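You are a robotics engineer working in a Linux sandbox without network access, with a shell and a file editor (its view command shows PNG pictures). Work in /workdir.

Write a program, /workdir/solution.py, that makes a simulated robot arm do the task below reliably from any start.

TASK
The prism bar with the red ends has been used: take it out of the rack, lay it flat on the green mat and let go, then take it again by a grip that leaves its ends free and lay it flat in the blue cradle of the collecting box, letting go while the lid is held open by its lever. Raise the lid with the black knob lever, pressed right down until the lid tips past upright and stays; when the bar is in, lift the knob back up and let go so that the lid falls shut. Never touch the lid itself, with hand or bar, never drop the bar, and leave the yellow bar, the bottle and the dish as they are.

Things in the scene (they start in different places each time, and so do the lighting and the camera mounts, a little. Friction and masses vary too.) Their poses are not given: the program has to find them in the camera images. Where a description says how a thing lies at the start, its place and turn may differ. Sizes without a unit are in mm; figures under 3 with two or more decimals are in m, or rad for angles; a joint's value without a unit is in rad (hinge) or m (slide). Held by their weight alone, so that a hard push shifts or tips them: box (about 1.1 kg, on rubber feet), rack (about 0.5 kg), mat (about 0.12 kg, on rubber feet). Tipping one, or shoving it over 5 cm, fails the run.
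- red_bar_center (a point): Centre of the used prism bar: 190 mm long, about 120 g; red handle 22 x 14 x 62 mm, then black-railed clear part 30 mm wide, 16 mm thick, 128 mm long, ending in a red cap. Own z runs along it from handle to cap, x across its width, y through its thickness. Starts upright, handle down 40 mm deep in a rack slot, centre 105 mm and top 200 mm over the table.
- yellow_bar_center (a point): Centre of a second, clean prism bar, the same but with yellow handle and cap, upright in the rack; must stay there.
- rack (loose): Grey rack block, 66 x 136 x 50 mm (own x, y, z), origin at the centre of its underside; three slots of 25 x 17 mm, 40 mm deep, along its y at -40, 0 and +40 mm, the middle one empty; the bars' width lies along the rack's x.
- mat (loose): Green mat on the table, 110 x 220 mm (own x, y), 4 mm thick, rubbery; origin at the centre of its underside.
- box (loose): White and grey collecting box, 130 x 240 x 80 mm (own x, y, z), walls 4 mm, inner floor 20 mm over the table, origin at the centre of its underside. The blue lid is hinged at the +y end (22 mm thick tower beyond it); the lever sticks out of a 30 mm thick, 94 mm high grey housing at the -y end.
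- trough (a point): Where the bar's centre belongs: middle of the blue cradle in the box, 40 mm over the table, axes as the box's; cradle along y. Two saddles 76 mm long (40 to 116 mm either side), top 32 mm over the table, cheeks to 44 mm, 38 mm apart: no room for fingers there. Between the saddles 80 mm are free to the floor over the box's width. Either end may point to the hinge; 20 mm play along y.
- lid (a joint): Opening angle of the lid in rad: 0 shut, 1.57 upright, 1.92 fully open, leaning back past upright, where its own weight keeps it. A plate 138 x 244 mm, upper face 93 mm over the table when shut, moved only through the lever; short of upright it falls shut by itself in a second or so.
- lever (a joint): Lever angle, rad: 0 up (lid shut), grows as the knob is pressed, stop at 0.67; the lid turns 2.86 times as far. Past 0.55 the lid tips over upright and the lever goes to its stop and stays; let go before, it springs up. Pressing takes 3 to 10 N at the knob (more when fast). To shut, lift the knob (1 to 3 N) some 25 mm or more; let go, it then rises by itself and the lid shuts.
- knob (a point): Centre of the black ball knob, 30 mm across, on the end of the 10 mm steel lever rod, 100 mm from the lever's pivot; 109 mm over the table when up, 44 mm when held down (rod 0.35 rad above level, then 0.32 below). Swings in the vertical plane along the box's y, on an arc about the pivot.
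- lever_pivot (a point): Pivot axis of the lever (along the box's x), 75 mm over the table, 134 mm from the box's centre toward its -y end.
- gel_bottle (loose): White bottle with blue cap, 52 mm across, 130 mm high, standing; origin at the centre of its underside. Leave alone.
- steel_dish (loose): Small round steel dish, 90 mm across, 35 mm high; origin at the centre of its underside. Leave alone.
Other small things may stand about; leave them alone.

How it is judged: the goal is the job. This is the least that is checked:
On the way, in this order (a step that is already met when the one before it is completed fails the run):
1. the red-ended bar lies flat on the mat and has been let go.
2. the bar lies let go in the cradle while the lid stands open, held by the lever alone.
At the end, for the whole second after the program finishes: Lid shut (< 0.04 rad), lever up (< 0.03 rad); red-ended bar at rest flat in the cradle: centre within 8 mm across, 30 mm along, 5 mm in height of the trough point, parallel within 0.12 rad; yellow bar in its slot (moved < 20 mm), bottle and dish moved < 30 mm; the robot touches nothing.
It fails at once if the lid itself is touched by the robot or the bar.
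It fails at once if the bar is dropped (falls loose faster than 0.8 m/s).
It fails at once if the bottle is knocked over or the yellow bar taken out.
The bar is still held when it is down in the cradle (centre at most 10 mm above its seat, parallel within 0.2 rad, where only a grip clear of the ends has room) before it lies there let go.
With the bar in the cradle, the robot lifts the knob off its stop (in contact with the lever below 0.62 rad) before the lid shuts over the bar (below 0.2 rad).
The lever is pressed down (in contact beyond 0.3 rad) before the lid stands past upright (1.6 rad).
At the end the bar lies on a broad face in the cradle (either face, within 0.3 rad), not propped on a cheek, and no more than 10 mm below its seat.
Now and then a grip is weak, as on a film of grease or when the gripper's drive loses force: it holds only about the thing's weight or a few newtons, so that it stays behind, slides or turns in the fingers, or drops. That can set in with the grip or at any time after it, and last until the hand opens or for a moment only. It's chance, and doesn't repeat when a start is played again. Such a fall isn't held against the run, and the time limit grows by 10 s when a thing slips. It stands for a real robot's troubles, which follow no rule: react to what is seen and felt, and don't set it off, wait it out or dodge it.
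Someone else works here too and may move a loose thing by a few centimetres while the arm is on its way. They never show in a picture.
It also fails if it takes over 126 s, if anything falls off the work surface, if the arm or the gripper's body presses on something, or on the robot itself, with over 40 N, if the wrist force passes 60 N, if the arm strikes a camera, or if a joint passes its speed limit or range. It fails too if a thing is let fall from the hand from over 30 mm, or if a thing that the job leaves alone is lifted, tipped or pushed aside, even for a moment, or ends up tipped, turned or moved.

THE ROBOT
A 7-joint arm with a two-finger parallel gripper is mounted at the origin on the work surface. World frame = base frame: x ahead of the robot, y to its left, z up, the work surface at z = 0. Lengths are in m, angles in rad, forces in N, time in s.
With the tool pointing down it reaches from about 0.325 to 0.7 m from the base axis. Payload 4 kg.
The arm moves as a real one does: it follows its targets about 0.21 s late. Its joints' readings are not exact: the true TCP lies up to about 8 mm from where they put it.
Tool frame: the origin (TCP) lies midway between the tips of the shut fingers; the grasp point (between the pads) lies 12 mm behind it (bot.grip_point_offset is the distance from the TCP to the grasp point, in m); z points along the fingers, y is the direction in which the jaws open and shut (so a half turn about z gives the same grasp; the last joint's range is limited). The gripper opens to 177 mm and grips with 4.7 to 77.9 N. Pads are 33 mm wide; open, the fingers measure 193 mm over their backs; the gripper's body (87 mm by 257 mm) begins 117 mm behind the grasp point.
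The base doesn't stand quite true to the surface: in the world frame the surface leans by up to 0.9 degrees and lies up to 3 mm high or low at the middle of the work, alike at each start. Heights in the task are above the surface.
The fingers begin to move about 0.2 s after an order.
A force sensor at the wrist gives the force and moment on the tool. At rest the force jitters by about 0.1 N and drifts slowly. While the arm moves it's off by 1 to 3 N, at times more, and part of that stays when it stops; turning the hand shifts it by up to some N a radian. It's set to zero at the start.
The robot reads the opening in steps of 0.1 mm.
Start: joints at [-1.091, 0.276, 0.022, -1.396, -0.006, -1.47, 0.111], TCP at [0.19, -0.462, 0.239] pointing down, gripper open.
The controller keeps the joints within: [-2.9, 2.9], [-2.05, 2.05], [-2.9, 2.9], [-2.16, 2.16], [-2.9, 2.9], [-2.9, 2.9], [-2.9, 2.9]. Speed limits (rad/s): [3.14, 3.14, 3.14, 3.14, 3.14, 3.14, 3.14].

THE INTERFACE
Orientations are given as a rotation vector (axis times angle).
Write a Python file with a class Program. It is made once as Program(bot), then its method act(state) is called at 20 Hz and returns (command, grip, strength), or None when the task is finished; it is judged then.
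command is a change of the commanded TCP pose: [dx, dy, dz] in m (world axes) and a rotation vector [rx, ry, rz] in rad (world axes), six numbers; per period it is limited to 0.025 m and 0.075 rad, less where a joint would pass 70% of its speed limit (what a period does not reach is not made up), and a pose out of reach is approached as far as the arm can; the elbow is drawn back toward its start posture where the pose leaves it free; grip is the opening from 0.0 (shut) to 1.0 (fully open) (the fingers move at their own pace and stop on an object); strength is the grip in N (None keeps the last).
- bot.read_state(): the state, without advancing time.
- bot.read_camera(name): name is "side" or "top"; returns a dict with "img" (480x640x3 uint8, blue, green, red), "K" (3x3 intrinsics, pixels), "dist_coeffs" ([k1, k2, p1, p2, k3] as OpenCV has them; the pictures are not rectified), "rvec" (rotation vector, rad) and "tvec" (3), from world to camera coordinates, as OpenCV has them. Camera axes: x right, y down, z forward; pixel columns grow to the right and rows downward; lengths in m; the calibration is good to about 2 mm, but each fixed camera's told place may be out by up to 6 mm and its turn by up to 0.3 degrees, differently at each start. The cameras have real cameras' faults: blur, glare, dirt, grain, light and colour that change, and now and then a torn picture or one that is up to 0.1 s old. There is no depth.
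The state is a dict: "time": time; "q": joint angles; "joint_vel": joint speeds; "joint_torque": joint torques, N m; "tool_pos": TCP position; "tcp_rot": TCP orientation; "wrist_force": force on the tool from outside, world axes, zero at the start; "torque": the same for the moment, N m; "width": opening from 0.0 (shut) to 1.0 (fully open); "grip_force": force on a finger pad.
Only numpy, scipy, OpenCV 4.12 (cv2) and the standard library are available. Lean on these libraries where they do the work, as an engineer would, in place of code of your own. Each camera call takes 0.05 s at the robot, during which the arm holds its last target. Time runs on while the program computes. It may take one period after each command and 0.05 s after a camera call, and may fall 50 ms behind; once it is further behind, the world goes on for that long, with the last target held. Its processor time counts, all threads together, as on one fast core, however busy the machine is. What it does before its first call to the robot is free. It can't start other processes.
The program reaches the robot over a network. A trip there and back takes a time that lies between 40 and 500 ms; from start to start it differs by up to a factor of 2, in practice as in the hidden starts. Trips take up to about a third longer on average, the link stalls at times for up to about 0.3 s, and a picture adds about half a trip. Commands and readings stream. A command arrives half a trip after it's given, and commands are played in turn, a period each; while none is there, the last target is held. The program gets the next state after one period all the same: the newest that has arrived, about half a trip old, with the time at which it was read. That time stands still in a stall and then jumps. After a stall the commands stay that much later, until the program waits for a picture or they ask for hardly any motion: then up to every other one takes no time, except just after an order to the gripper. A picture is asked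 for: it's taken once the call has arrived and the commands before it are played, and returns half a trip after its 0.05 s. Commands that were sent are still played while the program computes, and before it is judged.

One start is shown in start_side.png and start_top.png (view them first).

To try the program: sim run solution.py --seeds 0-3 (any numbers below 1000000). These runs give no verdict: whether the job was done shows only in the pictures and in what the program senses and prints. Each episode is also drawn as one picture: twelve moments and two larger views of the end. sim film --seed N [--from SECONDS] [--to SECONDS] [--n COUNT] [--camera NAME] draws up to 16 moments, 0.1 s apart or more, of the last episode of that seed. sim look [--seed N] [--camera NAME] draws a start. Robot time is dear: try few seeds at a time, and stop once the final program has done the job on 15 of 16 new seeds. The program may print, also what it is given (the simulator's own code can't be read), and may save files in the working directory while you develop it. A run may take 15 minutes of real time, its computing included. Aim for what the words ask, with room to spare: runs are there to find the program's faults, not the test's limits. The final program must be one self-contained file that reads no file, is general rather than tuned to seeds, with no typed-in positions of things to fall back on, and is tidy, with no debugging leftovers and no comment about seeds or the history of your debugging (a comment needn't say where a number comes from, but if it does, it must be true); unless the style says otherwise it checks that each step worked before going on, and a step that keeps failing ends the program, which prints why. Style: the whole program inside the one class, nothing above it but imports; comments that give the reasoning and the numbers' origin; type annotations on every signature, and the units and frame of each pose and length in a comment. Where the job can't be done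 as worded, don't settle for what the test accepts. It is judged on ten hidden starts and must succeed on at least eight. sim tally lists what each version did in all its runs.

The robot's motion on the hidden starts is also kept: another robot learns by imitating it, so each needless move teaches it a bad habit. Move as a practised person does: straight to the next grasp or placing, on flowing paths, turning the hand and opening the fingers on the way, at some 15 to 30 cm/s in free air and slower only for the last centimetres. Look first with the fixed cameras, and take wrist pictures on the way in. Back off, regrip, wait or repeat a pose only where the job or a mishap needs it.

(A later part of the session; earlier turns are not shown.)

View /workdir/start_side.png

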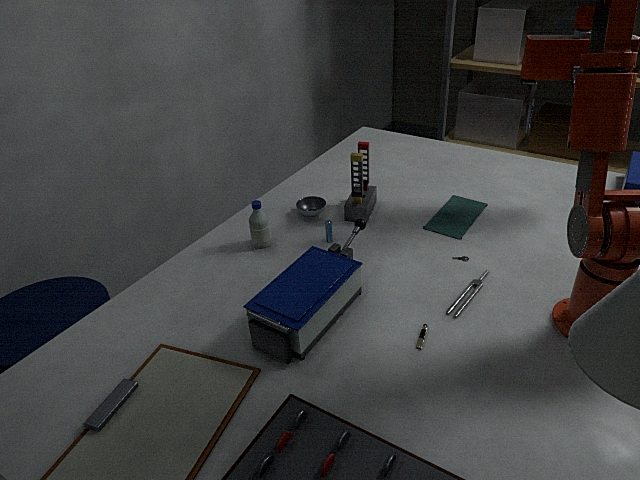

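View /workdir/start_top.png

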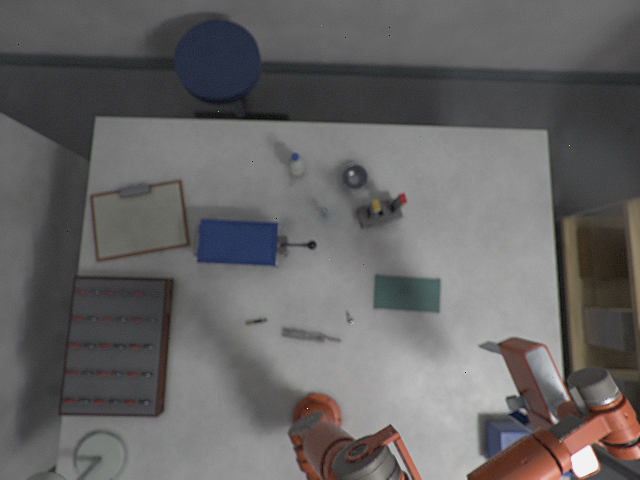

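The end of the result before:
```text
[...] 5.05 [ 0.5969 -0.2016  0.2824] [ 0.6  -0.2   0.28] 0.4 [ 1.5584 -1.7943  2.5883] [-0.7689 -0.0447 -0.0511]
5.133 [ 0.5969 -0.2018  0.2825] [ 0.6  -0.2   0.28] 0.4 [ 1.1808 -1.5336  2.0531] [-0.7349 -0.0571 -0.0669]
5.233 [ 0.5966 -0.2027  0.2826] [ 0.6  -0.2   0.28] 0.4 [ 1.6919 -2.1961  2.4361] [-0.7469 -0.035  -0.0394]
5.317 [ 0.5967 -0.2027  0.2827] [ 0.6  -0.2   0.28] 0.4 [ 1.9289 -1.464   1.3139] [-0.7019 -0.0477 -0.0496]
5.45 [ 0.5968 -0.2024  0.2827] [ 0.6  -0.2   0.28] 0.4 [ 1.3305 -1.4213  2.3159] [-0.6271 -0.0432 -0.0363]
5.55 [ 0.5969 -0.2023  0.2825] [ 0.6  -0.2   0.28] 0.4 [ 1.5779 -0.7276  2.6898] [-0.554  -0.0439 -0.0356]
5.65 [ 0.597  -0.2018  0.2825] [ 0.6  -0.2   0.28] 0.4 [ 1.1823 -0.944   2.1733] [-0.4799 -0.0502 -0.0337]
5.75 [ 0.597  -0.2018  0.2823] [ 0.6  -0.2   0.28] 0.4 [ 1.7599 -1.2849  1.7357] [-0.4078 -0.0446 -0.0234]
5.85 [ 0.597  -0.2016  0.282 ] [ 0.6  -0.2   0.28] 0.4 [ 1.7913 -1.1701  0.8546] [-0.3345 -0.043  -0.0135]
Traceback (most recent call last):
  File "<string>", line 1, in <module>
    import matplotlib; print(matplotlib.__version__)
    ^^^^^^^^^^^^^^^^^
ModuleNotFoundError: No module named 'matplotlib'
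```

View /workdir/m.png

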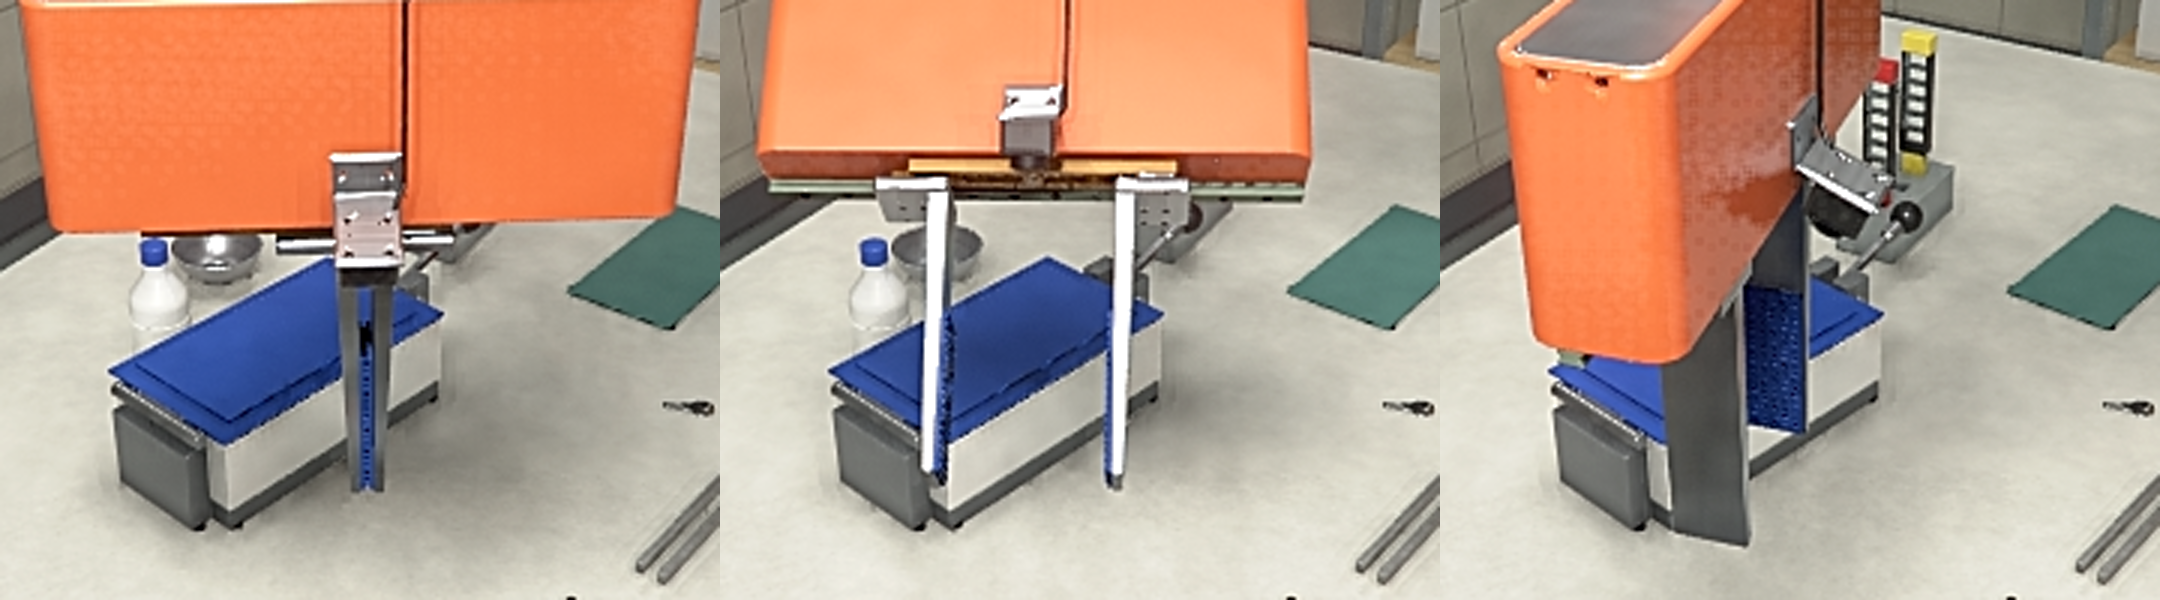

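```bash
cd /workdir; python3 - <<'E'
import pickle,numpy as np,cv2
rows=[]
for k in (1,4,14,9):
    d=pickle.load(open(f'data/s{k}.pkl','rb'))
    a=cv2.resize(d['top'][0]['img'][170:320,170:470],None,fx=3.5,fy=3.5,interpolation=cv2.INTER_CUBIC)
    b=cv2.resize(d['side'][0]['img'][135:285,270:500],None,fx=3.5,fy=3.5,interpolation=cv2.INTER_CUBIC)
    rows.append(np.hstack([a,b]))
cv2.imwrite('m.png',np.vstack(rows))
E
```

View /workdir/m.png

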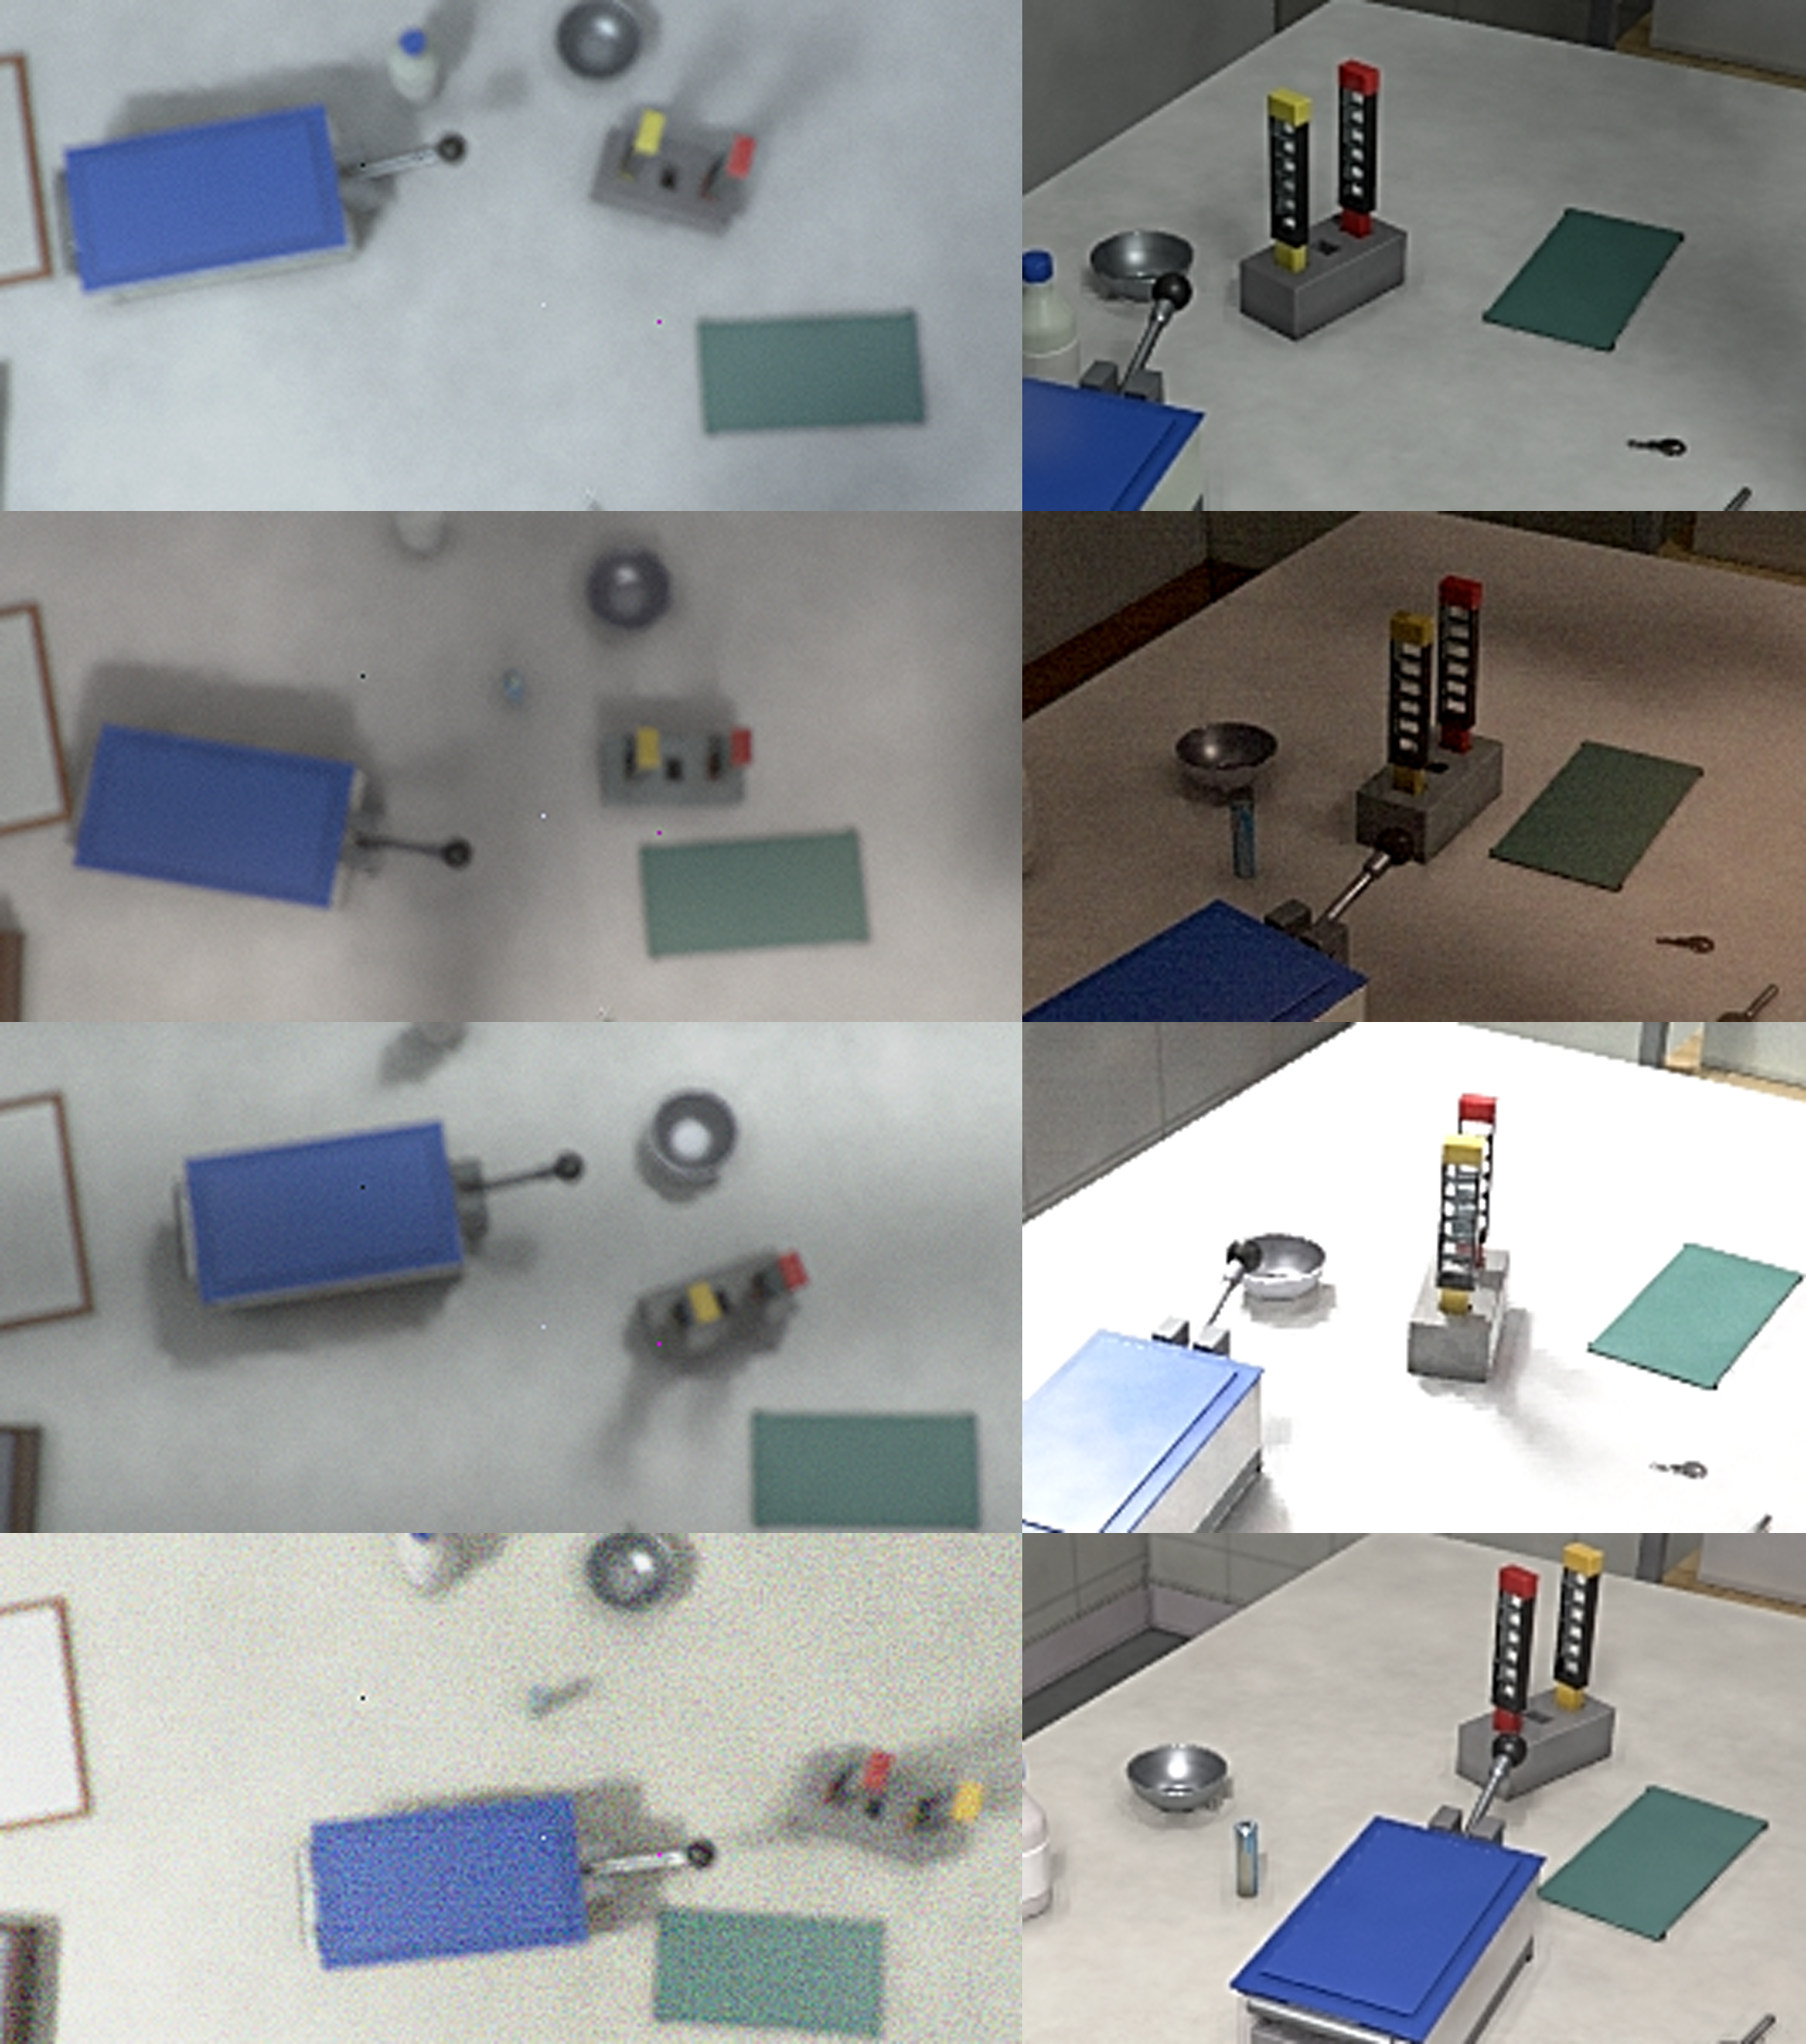

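```bash
cd /workdir; cat > dev/common.py <<'E'
import pickle,numpy as np,cv2
from scipy.spatial.transform import Rotation as Rot
np.set_printoptions(precision=4,suppress=True,linewidth=200)
def proj(c,P): return cv2.projectPoints(np.asarray(P,float).reshape(-1,3),c['rvec'],c['tvec'],c['K'],c['dist_coeffs'])[0].reshape(-1,2)
def back(c,uv,z):
    n=cv2.undistortPoints(np.asarray(uv,float).reshape(-1,1,2),c['K'],c['dist_coeffs']).reshape(-1,2)
    R=cv2.Rodrigues(c['rvec'])[0];o=-R.T@c['tvec'];d=np.c_[n,np.ones(len(n))]@R
    return o+d*((z-o[2])/d[:,2:])
def plot(series,fn='m.png',W=1800,H=220):
    ims=[]
    cols=[(0,0,255),(0,160,0),(255,0,0),(0,0,0),(200,0,200),(0,150,200),(150,150,0)]
    for name,t,Y in series:
        Y=np.asarray(Y,float).reshape(len(t),-1);im=np.full((H,W,3),255,np.uint8);lo,hi=Y.min(),Y.max()+1e-9
        t=np.asarray(t);X=lambda t_:(t_-t[0])/(t[-1]-t[0])*(W-70)+60
        for s in range(int(np.ceil(t[0])),int(t[-1])+1):
            cv2.line(im,(int(X(s)),0),(int(X(s)),H),(225,225,225)); cv2.putText(im,str(s),(int(X(s)),H-3),0,.35,(0,0,0))
        for v in np.linspace(lo,hi,5):
            y=int(H-15-(v-lo)/(hi-lo)*(H-30));cv2.line(im,(60,y),(W,y),(225,225,225));cv2.putText(im,'%.3f'%v,(0,y),0,.4,(0,0,0))
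        for j in range(Y.shape[1]):
            cv2.polylines(im,[np.c_[X(t),H-15-(Y[:,j]-lo)/(hi-lo)*(H-30)].astype(np.int32)],False,cols[j],1,cv2.LINE_AA)
        cv2.putText(im,name,(70,14),0,.5,(0,0,0));ims.append(im)
    cv2.imwrite(fn,np.vstack(ims))
E
cat > dev/rough.py <<'E'
from common import *
for k in range(24):
    c=pickle.load(open(f'/workdir/data/s{k}.pkl','rb'))['top'][0]
    im=cv2.GaussianBlur(c['img'].astype(np.float32),(0,0),1); w=np.median(im[150:330,170:480].reshape(-1,3),0); im/=w
    B,G,R=im.transpose(2,0,1); roi=np.zeros(B.shape,bool); roi[135:335,190:500]=1
    out=[]
    for m,z in ((B-(R+G)/2>.2,.09),(G-R>.09,0),((R-G>.25),.2),((G-B>.25),.2)):
        if z==0: m=m&(G>B-.03)
        n,l,s,ce=cv2.connectedComponentsWithStats((m&roi).astype(np.uint8)); i=1+s[1:,4].argmax()
        P=back(c,np.argwhere(l==i)[:,::-1],z)[:,:2]; e=np.linalg.eigh(np.cov(P.T))[1][:,1]
        out.append(np.r_[P.mean(0),np.arctan(-e[0]/e[1])])
    d=out[2][:2]-out[3][:2]
    print(k,w,'box',out[0].round(2),'mat',out[1].round(2),'red',out[2][:2].round(2),'yel',out[3][:2].round(2),np.arctan(-d[0]/d[1]).round(2),np.hypot(*d).round(4))
E
cd dev; python3 rough.py
cat > touch.py <<'E'
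import numpy as np, pickle,os
from scipy.spatial.transform import Rotation as Rot
def ori(yaw,tilt):
    return Rot.from_euler('z',yaw)*Rot.from_euler('x',-tilt)*Rot.from_matrix(np.array([[0,-1,0],[-1,0,0],[0,0,-1.]]).T)
class Program:
    def __init__(s,bot):
        s.bot=bot; s.st=bot.read_state(); s.p=np.array([.190,-.462,.239]); s.R=Rot.from_rotvec(s.st['tcp_rot']); s.g=1.; s.log=[]; s.pics=[]; s.gen=s.main()
    def act(s,st):
        s.st=st; s.log.append((st,s.p.copy(),s.R.as_rotvec(),s.g))
        r=next(s.gen,None)
        if r is None:
            fn='/workdir/data/touch_%d.pkl'%int(abs(s.pics[0][1]['tvec'][0])*1e6); print(fn); pickle.dump((s.log,s.pics),open(fn,'wb'))
        return r
    def move(s,p,R,T):
        p0,R0=s.p.copy(),s.R; d=(R*R0.inv()).as_rotvec(); n=int(T*20)
        for i in range(1,n+1):
            u=i/n; u=u**3*(10-15*u+6*u*u)
            pn=p0+(np.array(p)-p0)*u; Rn=Rot.from_rotvec(d*u)*R0
            c=np.r_[pn-s.p,(Rn*s.R.inv()).as_rotvec()]; s.p,s.R=pn,Rn
            yield c,s.g,20
    def wait(s,T):
        for i in range(int(T*20)): yield np.zeros(6),s.g,20
    def snap(s):
        yield from s.wait(.3)
        a,b=s.bot.read_camera('top'),s.bot.read_camera('side')
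        s.pics.append((s.bot.read_state(),a,b))
    def touch(s,x,y):
        yield from s.move([x,y,.016],s.R,1.3); yield from s.wait(.7)
        f0=s.st['wrist_force'][2]
        while s.st['wrist_force'][2]-f0<3 and s.p[2]>-.02:
            s.p[2]-=.0003; yield np.array([0,0,-.0003,0,0,0]),s.g,20
        z=s.st['tool_pos'].copy()
        yield from s.wait(.8)
        print('touch',z.round(4),'cmd',s.p.round(4),'now',s.st['tool_pos'].round(4),(s.st['wrist_force'][2]-f0).round(1))
    def main(s):
        s.g=.1
        yield from s.move([.55,-.43,.2],ori(0,0),2); yield from s.snap()
        yield from s.touch(.55,-.43)
        yield from s.move([.55,-.43,.27],s.R,1.3)
        yield from s.move([.6,-.2,.26],ori(0,.9),2); yield from s.snap()
        yield from s.move([.4,-.2,.25],ori(0,-.6),2); yield from s.snap()
        yield from s.move([.52,.1,.17],ori(0,0),2); yield from s.snap()
        yield from s.move([.35,.1,.17],ori(0,0),1.3)
        yield from s.touch(.35,.1)
        yield from s.move([.35,.1,.1],s.R,1)
E
cd ..; sim run dev/touch.py --seeds 1-4
```

```text
0 [133.2433 139.2485 136.0887] box [ 0.6   0.1  -0.19] mat [ 0.42 -0.31 -0.12] red [ 0.63 -0.23] yel [ 0.64 -0.31] 0.03 0.0789
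1 [175.4942 170.6419 161.5695] box [0.6  0.28 0.21] mat [ 0.45 -0.3   0.06] red [ 0.62 -0.19] yel [ 0.64 -0.11] -0.25 0.0789
2 [127.748  130.6057 129.2146] box [ 0.56  0.2  -0.18] mat [ 0.49 -0.2  -0.05] red [ 0.67 -0.22] yel [ 0.65 -0.3 ] -0.18 0.0792
3 [126.9016 131.8894 130.5256] box [0.53 0.2  0.03] mat [ 0.5  -0.22 -0.13] red [ 0.63 -0.27] yel [ 0.63 -0.35] 0.01 0.0791
4 [129.8002 131.8391 133.6628] box [ 0.53  0.27 -0.19] mat [ 0.44 -0.24  0.04] red [ 0.56 -0.2 ] yel [ 0.56 -0.12] -0.01 0.0777
5 [180.9393 173.6025 161.2951] box [ 0.58  0.25 -0.09] mat [ 0.41 -0.34  0.01] red [ 0.53 -0.26] yel [ 0.52 -0.34] -0.05 0.0783
6 [138.8558 140.2368 142.0029] box [ 0.52  0.25 -0.06] mat [ 0.39 -0.16  0.04] red [ 0.61 -0.2 ] yel [ 0.64 -0.27] 0.34 0.0782
7 [135.0259 141.8214 140.0988] box [ 0.49  0.26 -0.12] mat [ 0.36 -0.3  -0.06] red [ 0.49 -0.19] yel [ 0.49 -0.11] -0.09 0.0787
8 [116.1706 123.9023 123.1456] box [0.62 0.14 0.12] mat [ 0.36 -0.3   0.12] red [ 0.54 -0.26] yel [ 0.53 -0.34] -0.18 0.079
9 [192.3835 204.9954 203.3542] box [0.48 0.08 0.12] mat [ 0.4  -0.23 -0.05] red [ 0.57 -0.29] yel [ 0.54 -0.36] -0.33 0.0788
10 [148.6105 150.9047 152.5887] box [ 0.51  0.14 -0.15] mat [ 0.4  -0.32 -0.06] red [ 0.54 -0.4 ] yel [ 0.57 -0.32] -0.31 0.0783
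11 [207.1565 213.358  210.8477] box [ 0.53  0.26 -0.21] mat [ 0.34 -0.32  0.11] red [ 0.57 -0.35] yel [ 0.58 -0.27] -0.15 0.0792
12 [141.6124 146.5844 145.5839] box [ 0.66  0.11 -0.14] mat [ 0.4  -0.38 -0.02] red [ 0.5  -0.24] yel [ 0.54 -0.17] -0.5 0.079
13 [128.686  129.9012 127.5201] box [ 0.63  0.18 -0.11] mat [ 0.4  -0.35 -0.07] red [ 0.61 -0.36] yel [ 0.62 -0.28] -0.14 0.0804
14 [159.3458 161.294  157.1942] box [0.62 0.2  0.16] mat [ 0.39 -0.31 -0.01] red [ 0.56 -0.2 ] yel [ 0.53 -0.13] 0.36 0.0783
15 [140.7531 143.9842 140.3878] box [ 0.57  0.16 -0.2 ] mat [ 0.37 -0.38 -0.04] red [ 0.57 -0.39] yel [ 0.6  -0.32] -0.36 0.0798
16 [140.3173 146.0844 146.5833] box [ 0.6   0.19 -0.07] mat [ 0.4  -0.32  0.15] red [ 0.55 -0.21] yel [ 0.51 -0.14] 0.55 0.0787
17 [145.6799 146.6229 143.4554] box [ 0.62  0.16 -0.05] mat [ 0.4  -0.26  0.04] red [ 0.64 -0.26] yel [ 0.63 -0.18] 0.14 0.0789
18 [203.8748 210.8889 212.7913] box [ 0.47  0.1  -0.19] mat [ 0.37 -0.38 -0.1 ] red [ 0.61 -0.25] yel [ 0.58 -0.18] 0.35 0.078
19 [132.4652 134.4269 139.0035] box [ 0.48  0.27 -0.19] mat [ 0.47 -0.26 -0.11] red [ 0.62 -0.23] yel [ 0.62 -0.15] 0.06 0.0792
20 [141.2665 139.4174 129.1684] box [0.48 0.22 0.  ] mat [ 0.44 -0.36 -0.02] red [ 0.64 -0.2 ] yel [ 0.68 -0.27] 0.51 0.0792
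21 [138.498  146.1132 148.0618] box [ 0.51  0.21 -0.18] mat [ 0.33 -0.31 -0.02] red [ 0.66 -0.21] yel [ 0.63 -0.28] -0.43 0.0791
22 [131.5233 133.8675 133.2888] box [0.57 0.18 0.06] mat [ 0.37 -0.19  0.42] red [ 0.58 -0.36] yel [ 0.6  -0.28] -0.26 0.0792
23 [124.7852 131.4878 132.3533] box [ 0.62  0.08 -0.18] mat [ 0.46 -0.21 -0.11] red [ 0.6  -0.33] yel [ 0.64 -0.26] -0.47 0.0798
seed 1: ran (32.3 s)
  peaks (forces smoothed over 0.04 s; joint_speed as a share of its limit): {'wrist_N': 54.93, 'joint_speed': 0.41}
  printed:
    touch [ 0.5504 -0.4303 -0.0026] cmd [ 0.55   -0.43   -0.0065] now [ 0.5505 -0.4304 -0.0028] 16.6
    touch [ 0.3504  0.0997 -0.0035] cmd [ 0.35    0.1    -0.0071] now [ 0.3504  0.0997 -0.0038] 53.8
    /workdir/data/touch_17359.pkl
seed 2: ran (31.04 s)
  peaks (forces smoothed over 0.04 s; joint_speed as a share of its limit): {'wrist_N': 46.61, 'joint_speed': 0.42}
  printed:
    touch [ 0.5504 -0.4303 -0.0027] cmd [ 0.55   -0.43   -0.0062] now [ 0.5505 -0.4304 -0.0028] 15.3
    touch [ 0.3504  0.0997 -0.0035] cmd [ 0.35    0.1    -0.0065] now [ 0.3504  0.0997 -0.0038] 45.2
    /workdir/data/touch_27958.pkl
seed 3: ran (33.16 s)
  peaks (forces smoothed over 0.04 s; joint_speed as a share of its limit): {'wrist_N': 54.95, 'joint_speed': 0.42}; upsets: ['mat was moved 25 mm at 4.5 s']
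  printed:
    touch [ 0.5504 -0.4303 -0.0026] cmd [ 0.55   -0.43   -0.0068] now [ 0.5505 -0.4304 -0.0028] 17.9
    touch [ 0.3504  0.0997 -0.0035] cmd [ 0.35    0.1    -0.0071] now [ 0.3504  0.0997 -0.0038] 53.4
    /workdir/data/touch_12601.pkl
seed 4: ran (31.0 s)
  peaks (forces smoothed over 0.04 s; joint_speed as a share of its limit): {'wrist_N': 42.47, 'joint_speed': 0.42}
  printed:
    touch [ 0.5504 -0.4303 -0.0026] cmd [ 0.55   -0.43   -0.0059] now [ 0.5505 -0.4304 -0.0028] 14.6
    touch [ 0.3504  0.0997 -0.0035] cmd [ 0.35    0.1    -0.0062] now [ 0.3504  0.0997 -0.0037] 41.5
    /workdir/data/touch_7767.pkl
seed 1 drawn, picture: /workdir/pics/film_29_1.png
seed 2 drawn, picture: /workdir/pics/film_29_2.png
seed 3 drawn, picture: /workdir/pics/film_29_3.png
seed 4 drawn, picture: /workdir/pics/film_29_4.png
4 run
```

```bash
cd /workdir/dev; python3 - <<'E'
from common import *
import itertools
log,pics=pickle.load(open('../data/touch_17359.pkl','rb'))
rows=[]
for ci in (1,2):
    r=[]
    for p in pics:
        st,c=p[0],p[ci];R=Rot.from_rotvec(st['tcp_rot']);S=4
        ce=proj(c,st['tool_pos']+R.apply([0,0,-.13]))[0];x0,y0=np.clip(ce-[60,85],0,[520,310]).astype(int)
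        im=cv2.resize(c['img'][y0:y0+170,x0:x0+120],None,fx=S,fy=S,interpolation=cv2.INTER_CUBIC)
        for lo,hi in(([-.0435,-.1285,-.23],[.0435,.1285,-.1285]),([-.0165,st['width']*.0885,-.128],[.0165,st['width']*.0885+.008,0]),([-.0165,-st['width']*.0885-.008,-.128],[.0165,-st['width']*.0885,0])):
            V=np.array(list(itertools.product(*zip(lo,hi))));U=(proj(c,st['tool_pos']+R.apply(V))-[x0,y0]+.5)*S-.5
            for u in U: cv2.circle(im,tuple(np.round(u).astype(int)),2,(0,255,0),-1)
        r.append(im)
    rows.append(np.hstack(r))
cv2.imwrite('../m.png',np.vstack(rows))
E
```

View /workdir/m.png

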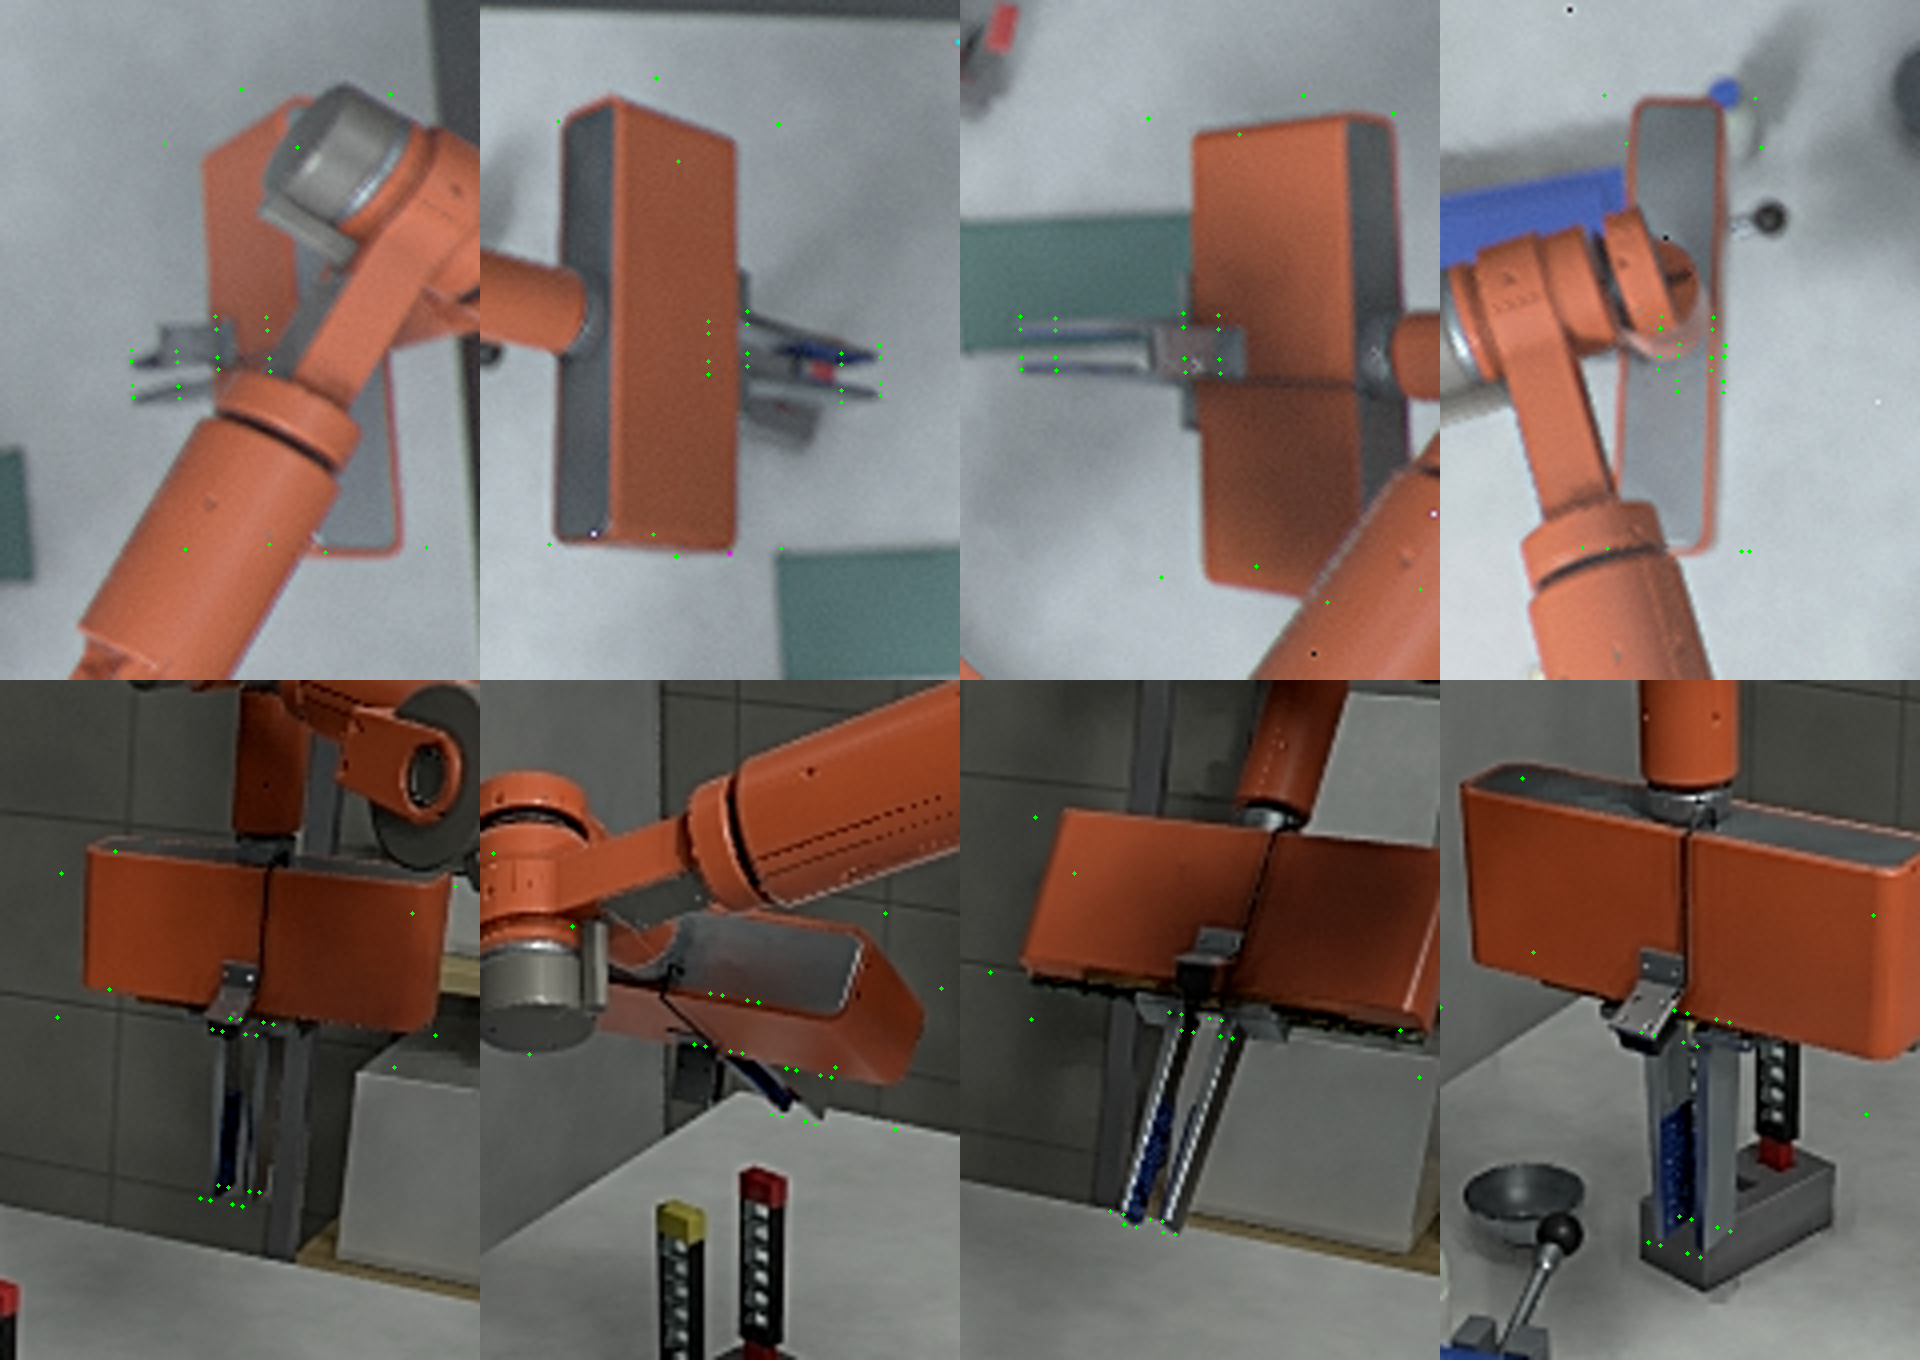

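```bash
cd /workdir/dev; cat > calib.py <<'E'
from common import *
import itertools,glob,sys
from scipy.optimize import least_squares
from scipy.sparse import lil_matrix
LINK=np.array([[0,.0656,.2339],[0,0,.4486],[0,-.0657,0],[0,0,.3753],[0,-.0526,0],[0,0,.3888],[0,0,0]])
AX=np.array([[0,0,1],[0,1,0],[0,0,1],[0,-1,0],[0,0,1],[0,-1,0],[0,0,1.]])
def rod(v): return cv2.Rodrigues(np.asarray(v,float))[0]
def fk(q):
    R=np.eye(3);p=np.zeros(3)
    for a,l,x in zip(AX,LINK,q): R=R@rod(a*x);p=p+R@l
    return p,R@np.diag([-1,-1,1.])
def maps(c,roi):
    im=cv2.GaussianBlur(c['img'].astype(np.float32),(0,0),.7)
    g=np.mgrid[.25:.75:.02,-.4:.4:.02].reshape(2,-1).T;u=proj(c,np.c_[g,np.zeros(len(g))]).astype(int)
    px=im[u[:,1].clip(0,479),u[:,0].clip(0,639)];px=px[px[:,1]>=np.median(px[:,1])]
    B,G,R=(im/np.median(px,0)).transpose(2,0,1)
    return dict(orange=R-G,red=R-G,blue=B-(R+G)/2,green=G-R-np.maximum(B-G,0),yellow=G-B,dark=.7-G)
THR=dict(orange=.08,red=.1,blue=.1,green=.05,yellow=.1,dark=.15)
def box(lo,hi): return np.array(list(itertools.product(*zip(lo,hi))),float)
def body(hx,hy,z0,z1,r,ox,oy):
    a=np.linspace(0,np.pi/2,4);o=[]
    for sx in(1,-1):
        for sy in(1,-1):
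            for z in(z0,z1): o.append(np.c_[ox+sx*(hx-r+r*np.cos(a)),oy+sy*(hy-r+r*np.sin(a)),np.full(4,z)])
    return np.vstack(o)
def edges(m,uv,thr,reach,step=2.):
    h=cv2.convexHull(uv.astype(np.float32),returnPoints=False).ravel();h2=np.roll(h,-1)
    d=uv[h2]-uv[h];L=np.hypot(*d.T)+1e-9;cum=np.r_[0,np.cumsum(L)];s=np.arange(step/2,cum[-1],step)
    k=np.searchsorted(cum,s)-1;w=(s-cum[k])/L[k];p=uv[h[k]]+d[k]*w[:,None];n=np.c_[d[k,1],-d[k,0]]/L[k,None]
    o=np.arange(-reach-2.5,reach+2.6,.5);g=(p[:,None]+n[:,None]*o[:,None]).astype(np.float32)
    f=cv2.remap(m,g[...,0],g[...,1],cv2.INTER_LINEAR,borderValue=np.nan)
    D=np.nan_to_num(f[:,3:-7]-f[:,7:-3]);j=D[:,1:-1].argmax(1)+1;r=np.arange(len(j))
    a,b,c=D[r,j-1],D[r,j],D[r,j+1];ok=(b>thr)&(b>=a)&(b>=c)&(f[r,j+10]<.4*f[r,j+2])
    off=o[j+5]+.25*(a-c)/np.minimum(a-2*b+c,-1e-6)
    return h[k][ok],h2[k][ok],w[ok],(p+n*off[:,None])[ok],n[ok]
def place(V,x):
    return V@rod([0,0,x[2]]).T+[x[0],x[1],0]
def rough(c,M):
    out=[]
    roi=np.zeros((480,640),bool); roi[135:335,190:500]=1
    for m,z in ((M['blue']>.2,.09),(M['green']>.09,0)):
        n,l,s,ce=cv2.connectedComponentsWithStats((m&roi).astype(np.uint8)); i=1+s[1:,4].argmax()
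        P=back(c,np.argwhere(l==i)[:,::-1],z)[:,:2]; (cx,cy),(w,h),a=cv2.minAreaRect(P.astype(np.float32)*1000)
        out.append([cx/1000,cy/1000,(np.radians(a)+np.pi/4)%(np.pi/2)-np.pi/4])
    return out
# episodes: start pictures plus pictures of the hand
eps={}
for k in range(24):
    d=pickle.load(open(f'../data/s{k}.pkl','rb')); eps[int(abs(d['top'][0]['tvec'][0])*1e6)]=dict(seed=k,start=[d['top'][0],d['side'][0]],hand=[])
for fn in glob.glob('../data/touch_*.pkl')+['../data/explore.pkl']:
    pics=pickle.load(open(fn,'rb'))[1]; e=eps[int(abs(pics[0][1]['tvec'][0])*1e6)]
    for p in pics[:4]: e['hand']+=[(p[0],0,p[1]),(p[0],1,p[2])]
for fn in glob.glob('../logs/*.pkl'):
    L=pickle.load(open(fn,'rb')); key=int(abs([p for p in L['pics'] if p[0]=='top'][0][1]['tvec'][0])*1e6)
    if key not in eps: eps[key]=dict(seed=fn,start=[[p for p in L['pics'] if p[0]==n][0][1] for n in('top','side')],hand=[])
    for n,c,st in L['pics']:
        if st['time']>2.5: eps[key]['hand'].append((st,int(n=='side'),c))
eps=list(eps.values())
names='dq1 dq2 dq3 dq4 dq5 dq6 dq7 tz rx ry hx hy z0 z1 r ox oy lidz lidx lidy matx maty f0 f1 k0 k1 bias0 bias1 obias0 obias1'.split()
g0=np.r_[np.zeros(10),.025,.125,-.235,-.135,.008,0,0,.091,.069,.122,.055,.11,np.zeros(8)]
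gs=np.r_[np.full(7,.008),.004,.012,.012,np.full(5,.01),.003,.0005,.003,.0002,.0002,.0002,.0002,np.full(4,float(sys.argv[1]) if len(sys.argv)>1 else 1e-6),np.full(4,.5)]
NG=len(g0);x=[g0]
for e in eps:
    e['M']=[maps(c,0) for c in e['start']]; e['HM']=[maps(c,0)['orange'] for _,_,c in e['hand']]
    x.append(np.r_[np.zeros(12),np.ravel(rough(e['start'][0],e['M'][0]))])
x=np.concatenate(x)
def pr(c,ci,g,d,P):
    R=rod(c['rvec']);o=-R.T@c['tvec']+d[:3];R=R@rod(d[3:]).T;K=c['K'].copy();K[:2,:2]*=1+g[22+ci];D=c['dist_coeffs'].copy();D[0]+=g[24+ci]
    return cv2.projectPoints((P-o)@R.T,np.zeros(3),np.zeros(3),K,D)[0].reshape(-1,2)
def tab(g,P): return (P-[.5,0,0])@rod([g[8],g[9],0]).T+[.5,0,g[7]]
def items(e,g,y):
    for ci,c in enumerate(e['start']):
        d=y[ci*6:ci*6+6]
        yield 'blue',ci,e['M'][ci]['blue'],pr(c,ci,g,d,tab(g,place(box([-g[18],-g[19],g[17]-.004],[g[18],g[19],g[17]]),y[12:15]))),c
        yield 'green',ci,e['M'][ci]['green'],pr(c,ci,g,d,tab(g,place(box([-g[20],-g[21],.002],[g[20],g[21],.004]),y[15:18]))),c
    V=body(*g[10:17])
    for (st,ci,c),m in zip(e['hand'],e['HM']):
        p,R=fk(st['q']+g[:7]); yield 'orange',ci,m,pr(c,ci,g,y[ci*6:ci*6+6],V@R.T+p),c
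def nres(uv,E): i,j,w,t,n=E; return ((uv[i]*(1-w[:,None])+uv[j]*w[:,None]-t)*n).sum(1)
touch=[]
for fn in glob.glob('../data/touch_*.pkl')[:1]:
    log=pickle.load(open(fn,'rb'))[0]
    for y0,z0 in((-.43,-.0025),(.1,-.0034)):
        touch.append([l[0]['q'] for l in log if abs(l[0]['tool_pos'][1]-y0)<.01 and l[0]['tool_pos'][2]<z0][0])
def eres(e,g,y):
    r=[]
    for (col,ci,m,uv,c),E in zip(items(e,g,y),e['E']):
        v=(nres(uv,E)+g[(28 if col=='orange' else 26)+ci])/.5
        r.append(np.sign(v)*np.sqrt(np.log1p(v*v))*.3)
    return np.concatenate(r+[y[:12]/np.tile([.003]*3+[.0025]*3,2)])
def gres(g):
    return np.r_[(g-g0)/gs,[((fk(q+g[:7])[0]-[.5,0,g[7]])@rod([g[8],g[9],0]))[2]/.0003 for q in touch]]
for reach in (6,4,3,2,2,2,2):
    g=x[:NG]
    for k,e in enumerate(eps):
        e['E']=[edges(m,uv,THR[col],reach) for col,ci,m,uv,c in items(e,g,x[NG+18*k:NG+18*k+18])]
    for it in range(4):
        H=np.zeros((len(x),)*2);b=np.zeros(len(x));g=x[:NG]
        for k,e in enumerate(eps):
            idx=np.r_[:NG,NG+18*k:NG+18*k+18];z=x[idx];r=eres(e,z[:NG],z[NG:])
            J=np.array([(eres(e,(z+d)[:NG],(z+d)[NG:])-r)/1e-6 for d in np.eye(len(z))*1e-6]).T
            H[np.ix_(idx,idx)]+=J.T@J;b[idx]+=J.T@r
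        r=gres(g);J=np.array([(gres(g+d)-r)/1e-6 for d in np.eye(NG)*1e-6]).T;H[:NG,:NG]+=J.T@J;b[:NG]+=J.T@r
        x=x-(.6 if reach>2 else .8)*np.linalg.solve(H,b)
g=x[:NG];sd=np.sqrt(np.diag(np.linalg.inv(H)))
for n,v,s in zip(names,g,sd): print(n,'%.4f +- %.4f'%(v,s))
print('touch',gres(g)[NG:]*.3)
Y=x[NG:].reshape(-1,18);print('cam mean',Y[:,:12].mean(0),'\n sd',Y[:,:12].std(0))
tiles=[]
for k,e in enumerate(eps):
    if not e['hand']: continue
    o=[]
    for (col,ci,m,uv,c),E in zip(items(e,g,Y[k]),e['E']):
        v=nres(uv,E)+g[(28 if col=='orange' else 26)+ci];ok=abs(v)<1.2
        sh=np.linalg.lstsq(E[4][ok],v[ok],rcond=None)[0]
        o.append('%s%d:%d(%.1f,%.1f)'%(col[0],ci,ok.sum(),*sh))
        if len(tiles)<12:
            x0,y0=np.clip(uv.mean(0)-[80,80],0,[480,320]).astype(int);im=cv2.resize(c['img'][y0:y0+160,x0:x0+160],None,fx=3,fy=3,interpolation=cv2.INTER_CUBIC)
            f=lambda u:np.round((u-[x0,y0]+.5)*3-.5).astype(np.int32)
            cv2.polylines(im,[cv2.convexHull(f(uv))],True,(255,255,0),1)
            for u in f(E[3]): cv2.circle(im,tuple(u),1,(0,255,0),-1)
            tiles.append(im)
    if k<12: print(e['seed'],' '.join(o))
cv2.imwrite('../m.png',np.vstack([np.hstack(tiles[i:i+4]) for i in(0,4,8)]))
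st=eps[0]['hand'][0][0];print(fk(st['q'])[0]-st['tool_pos'])
E
time python3 calib.py
```

View /workdir/m.png

```text
bash: 15632 Killed                     python3 calib.py

real	0m14.827s
user	0m8.473s
sys	0m6.784s
```

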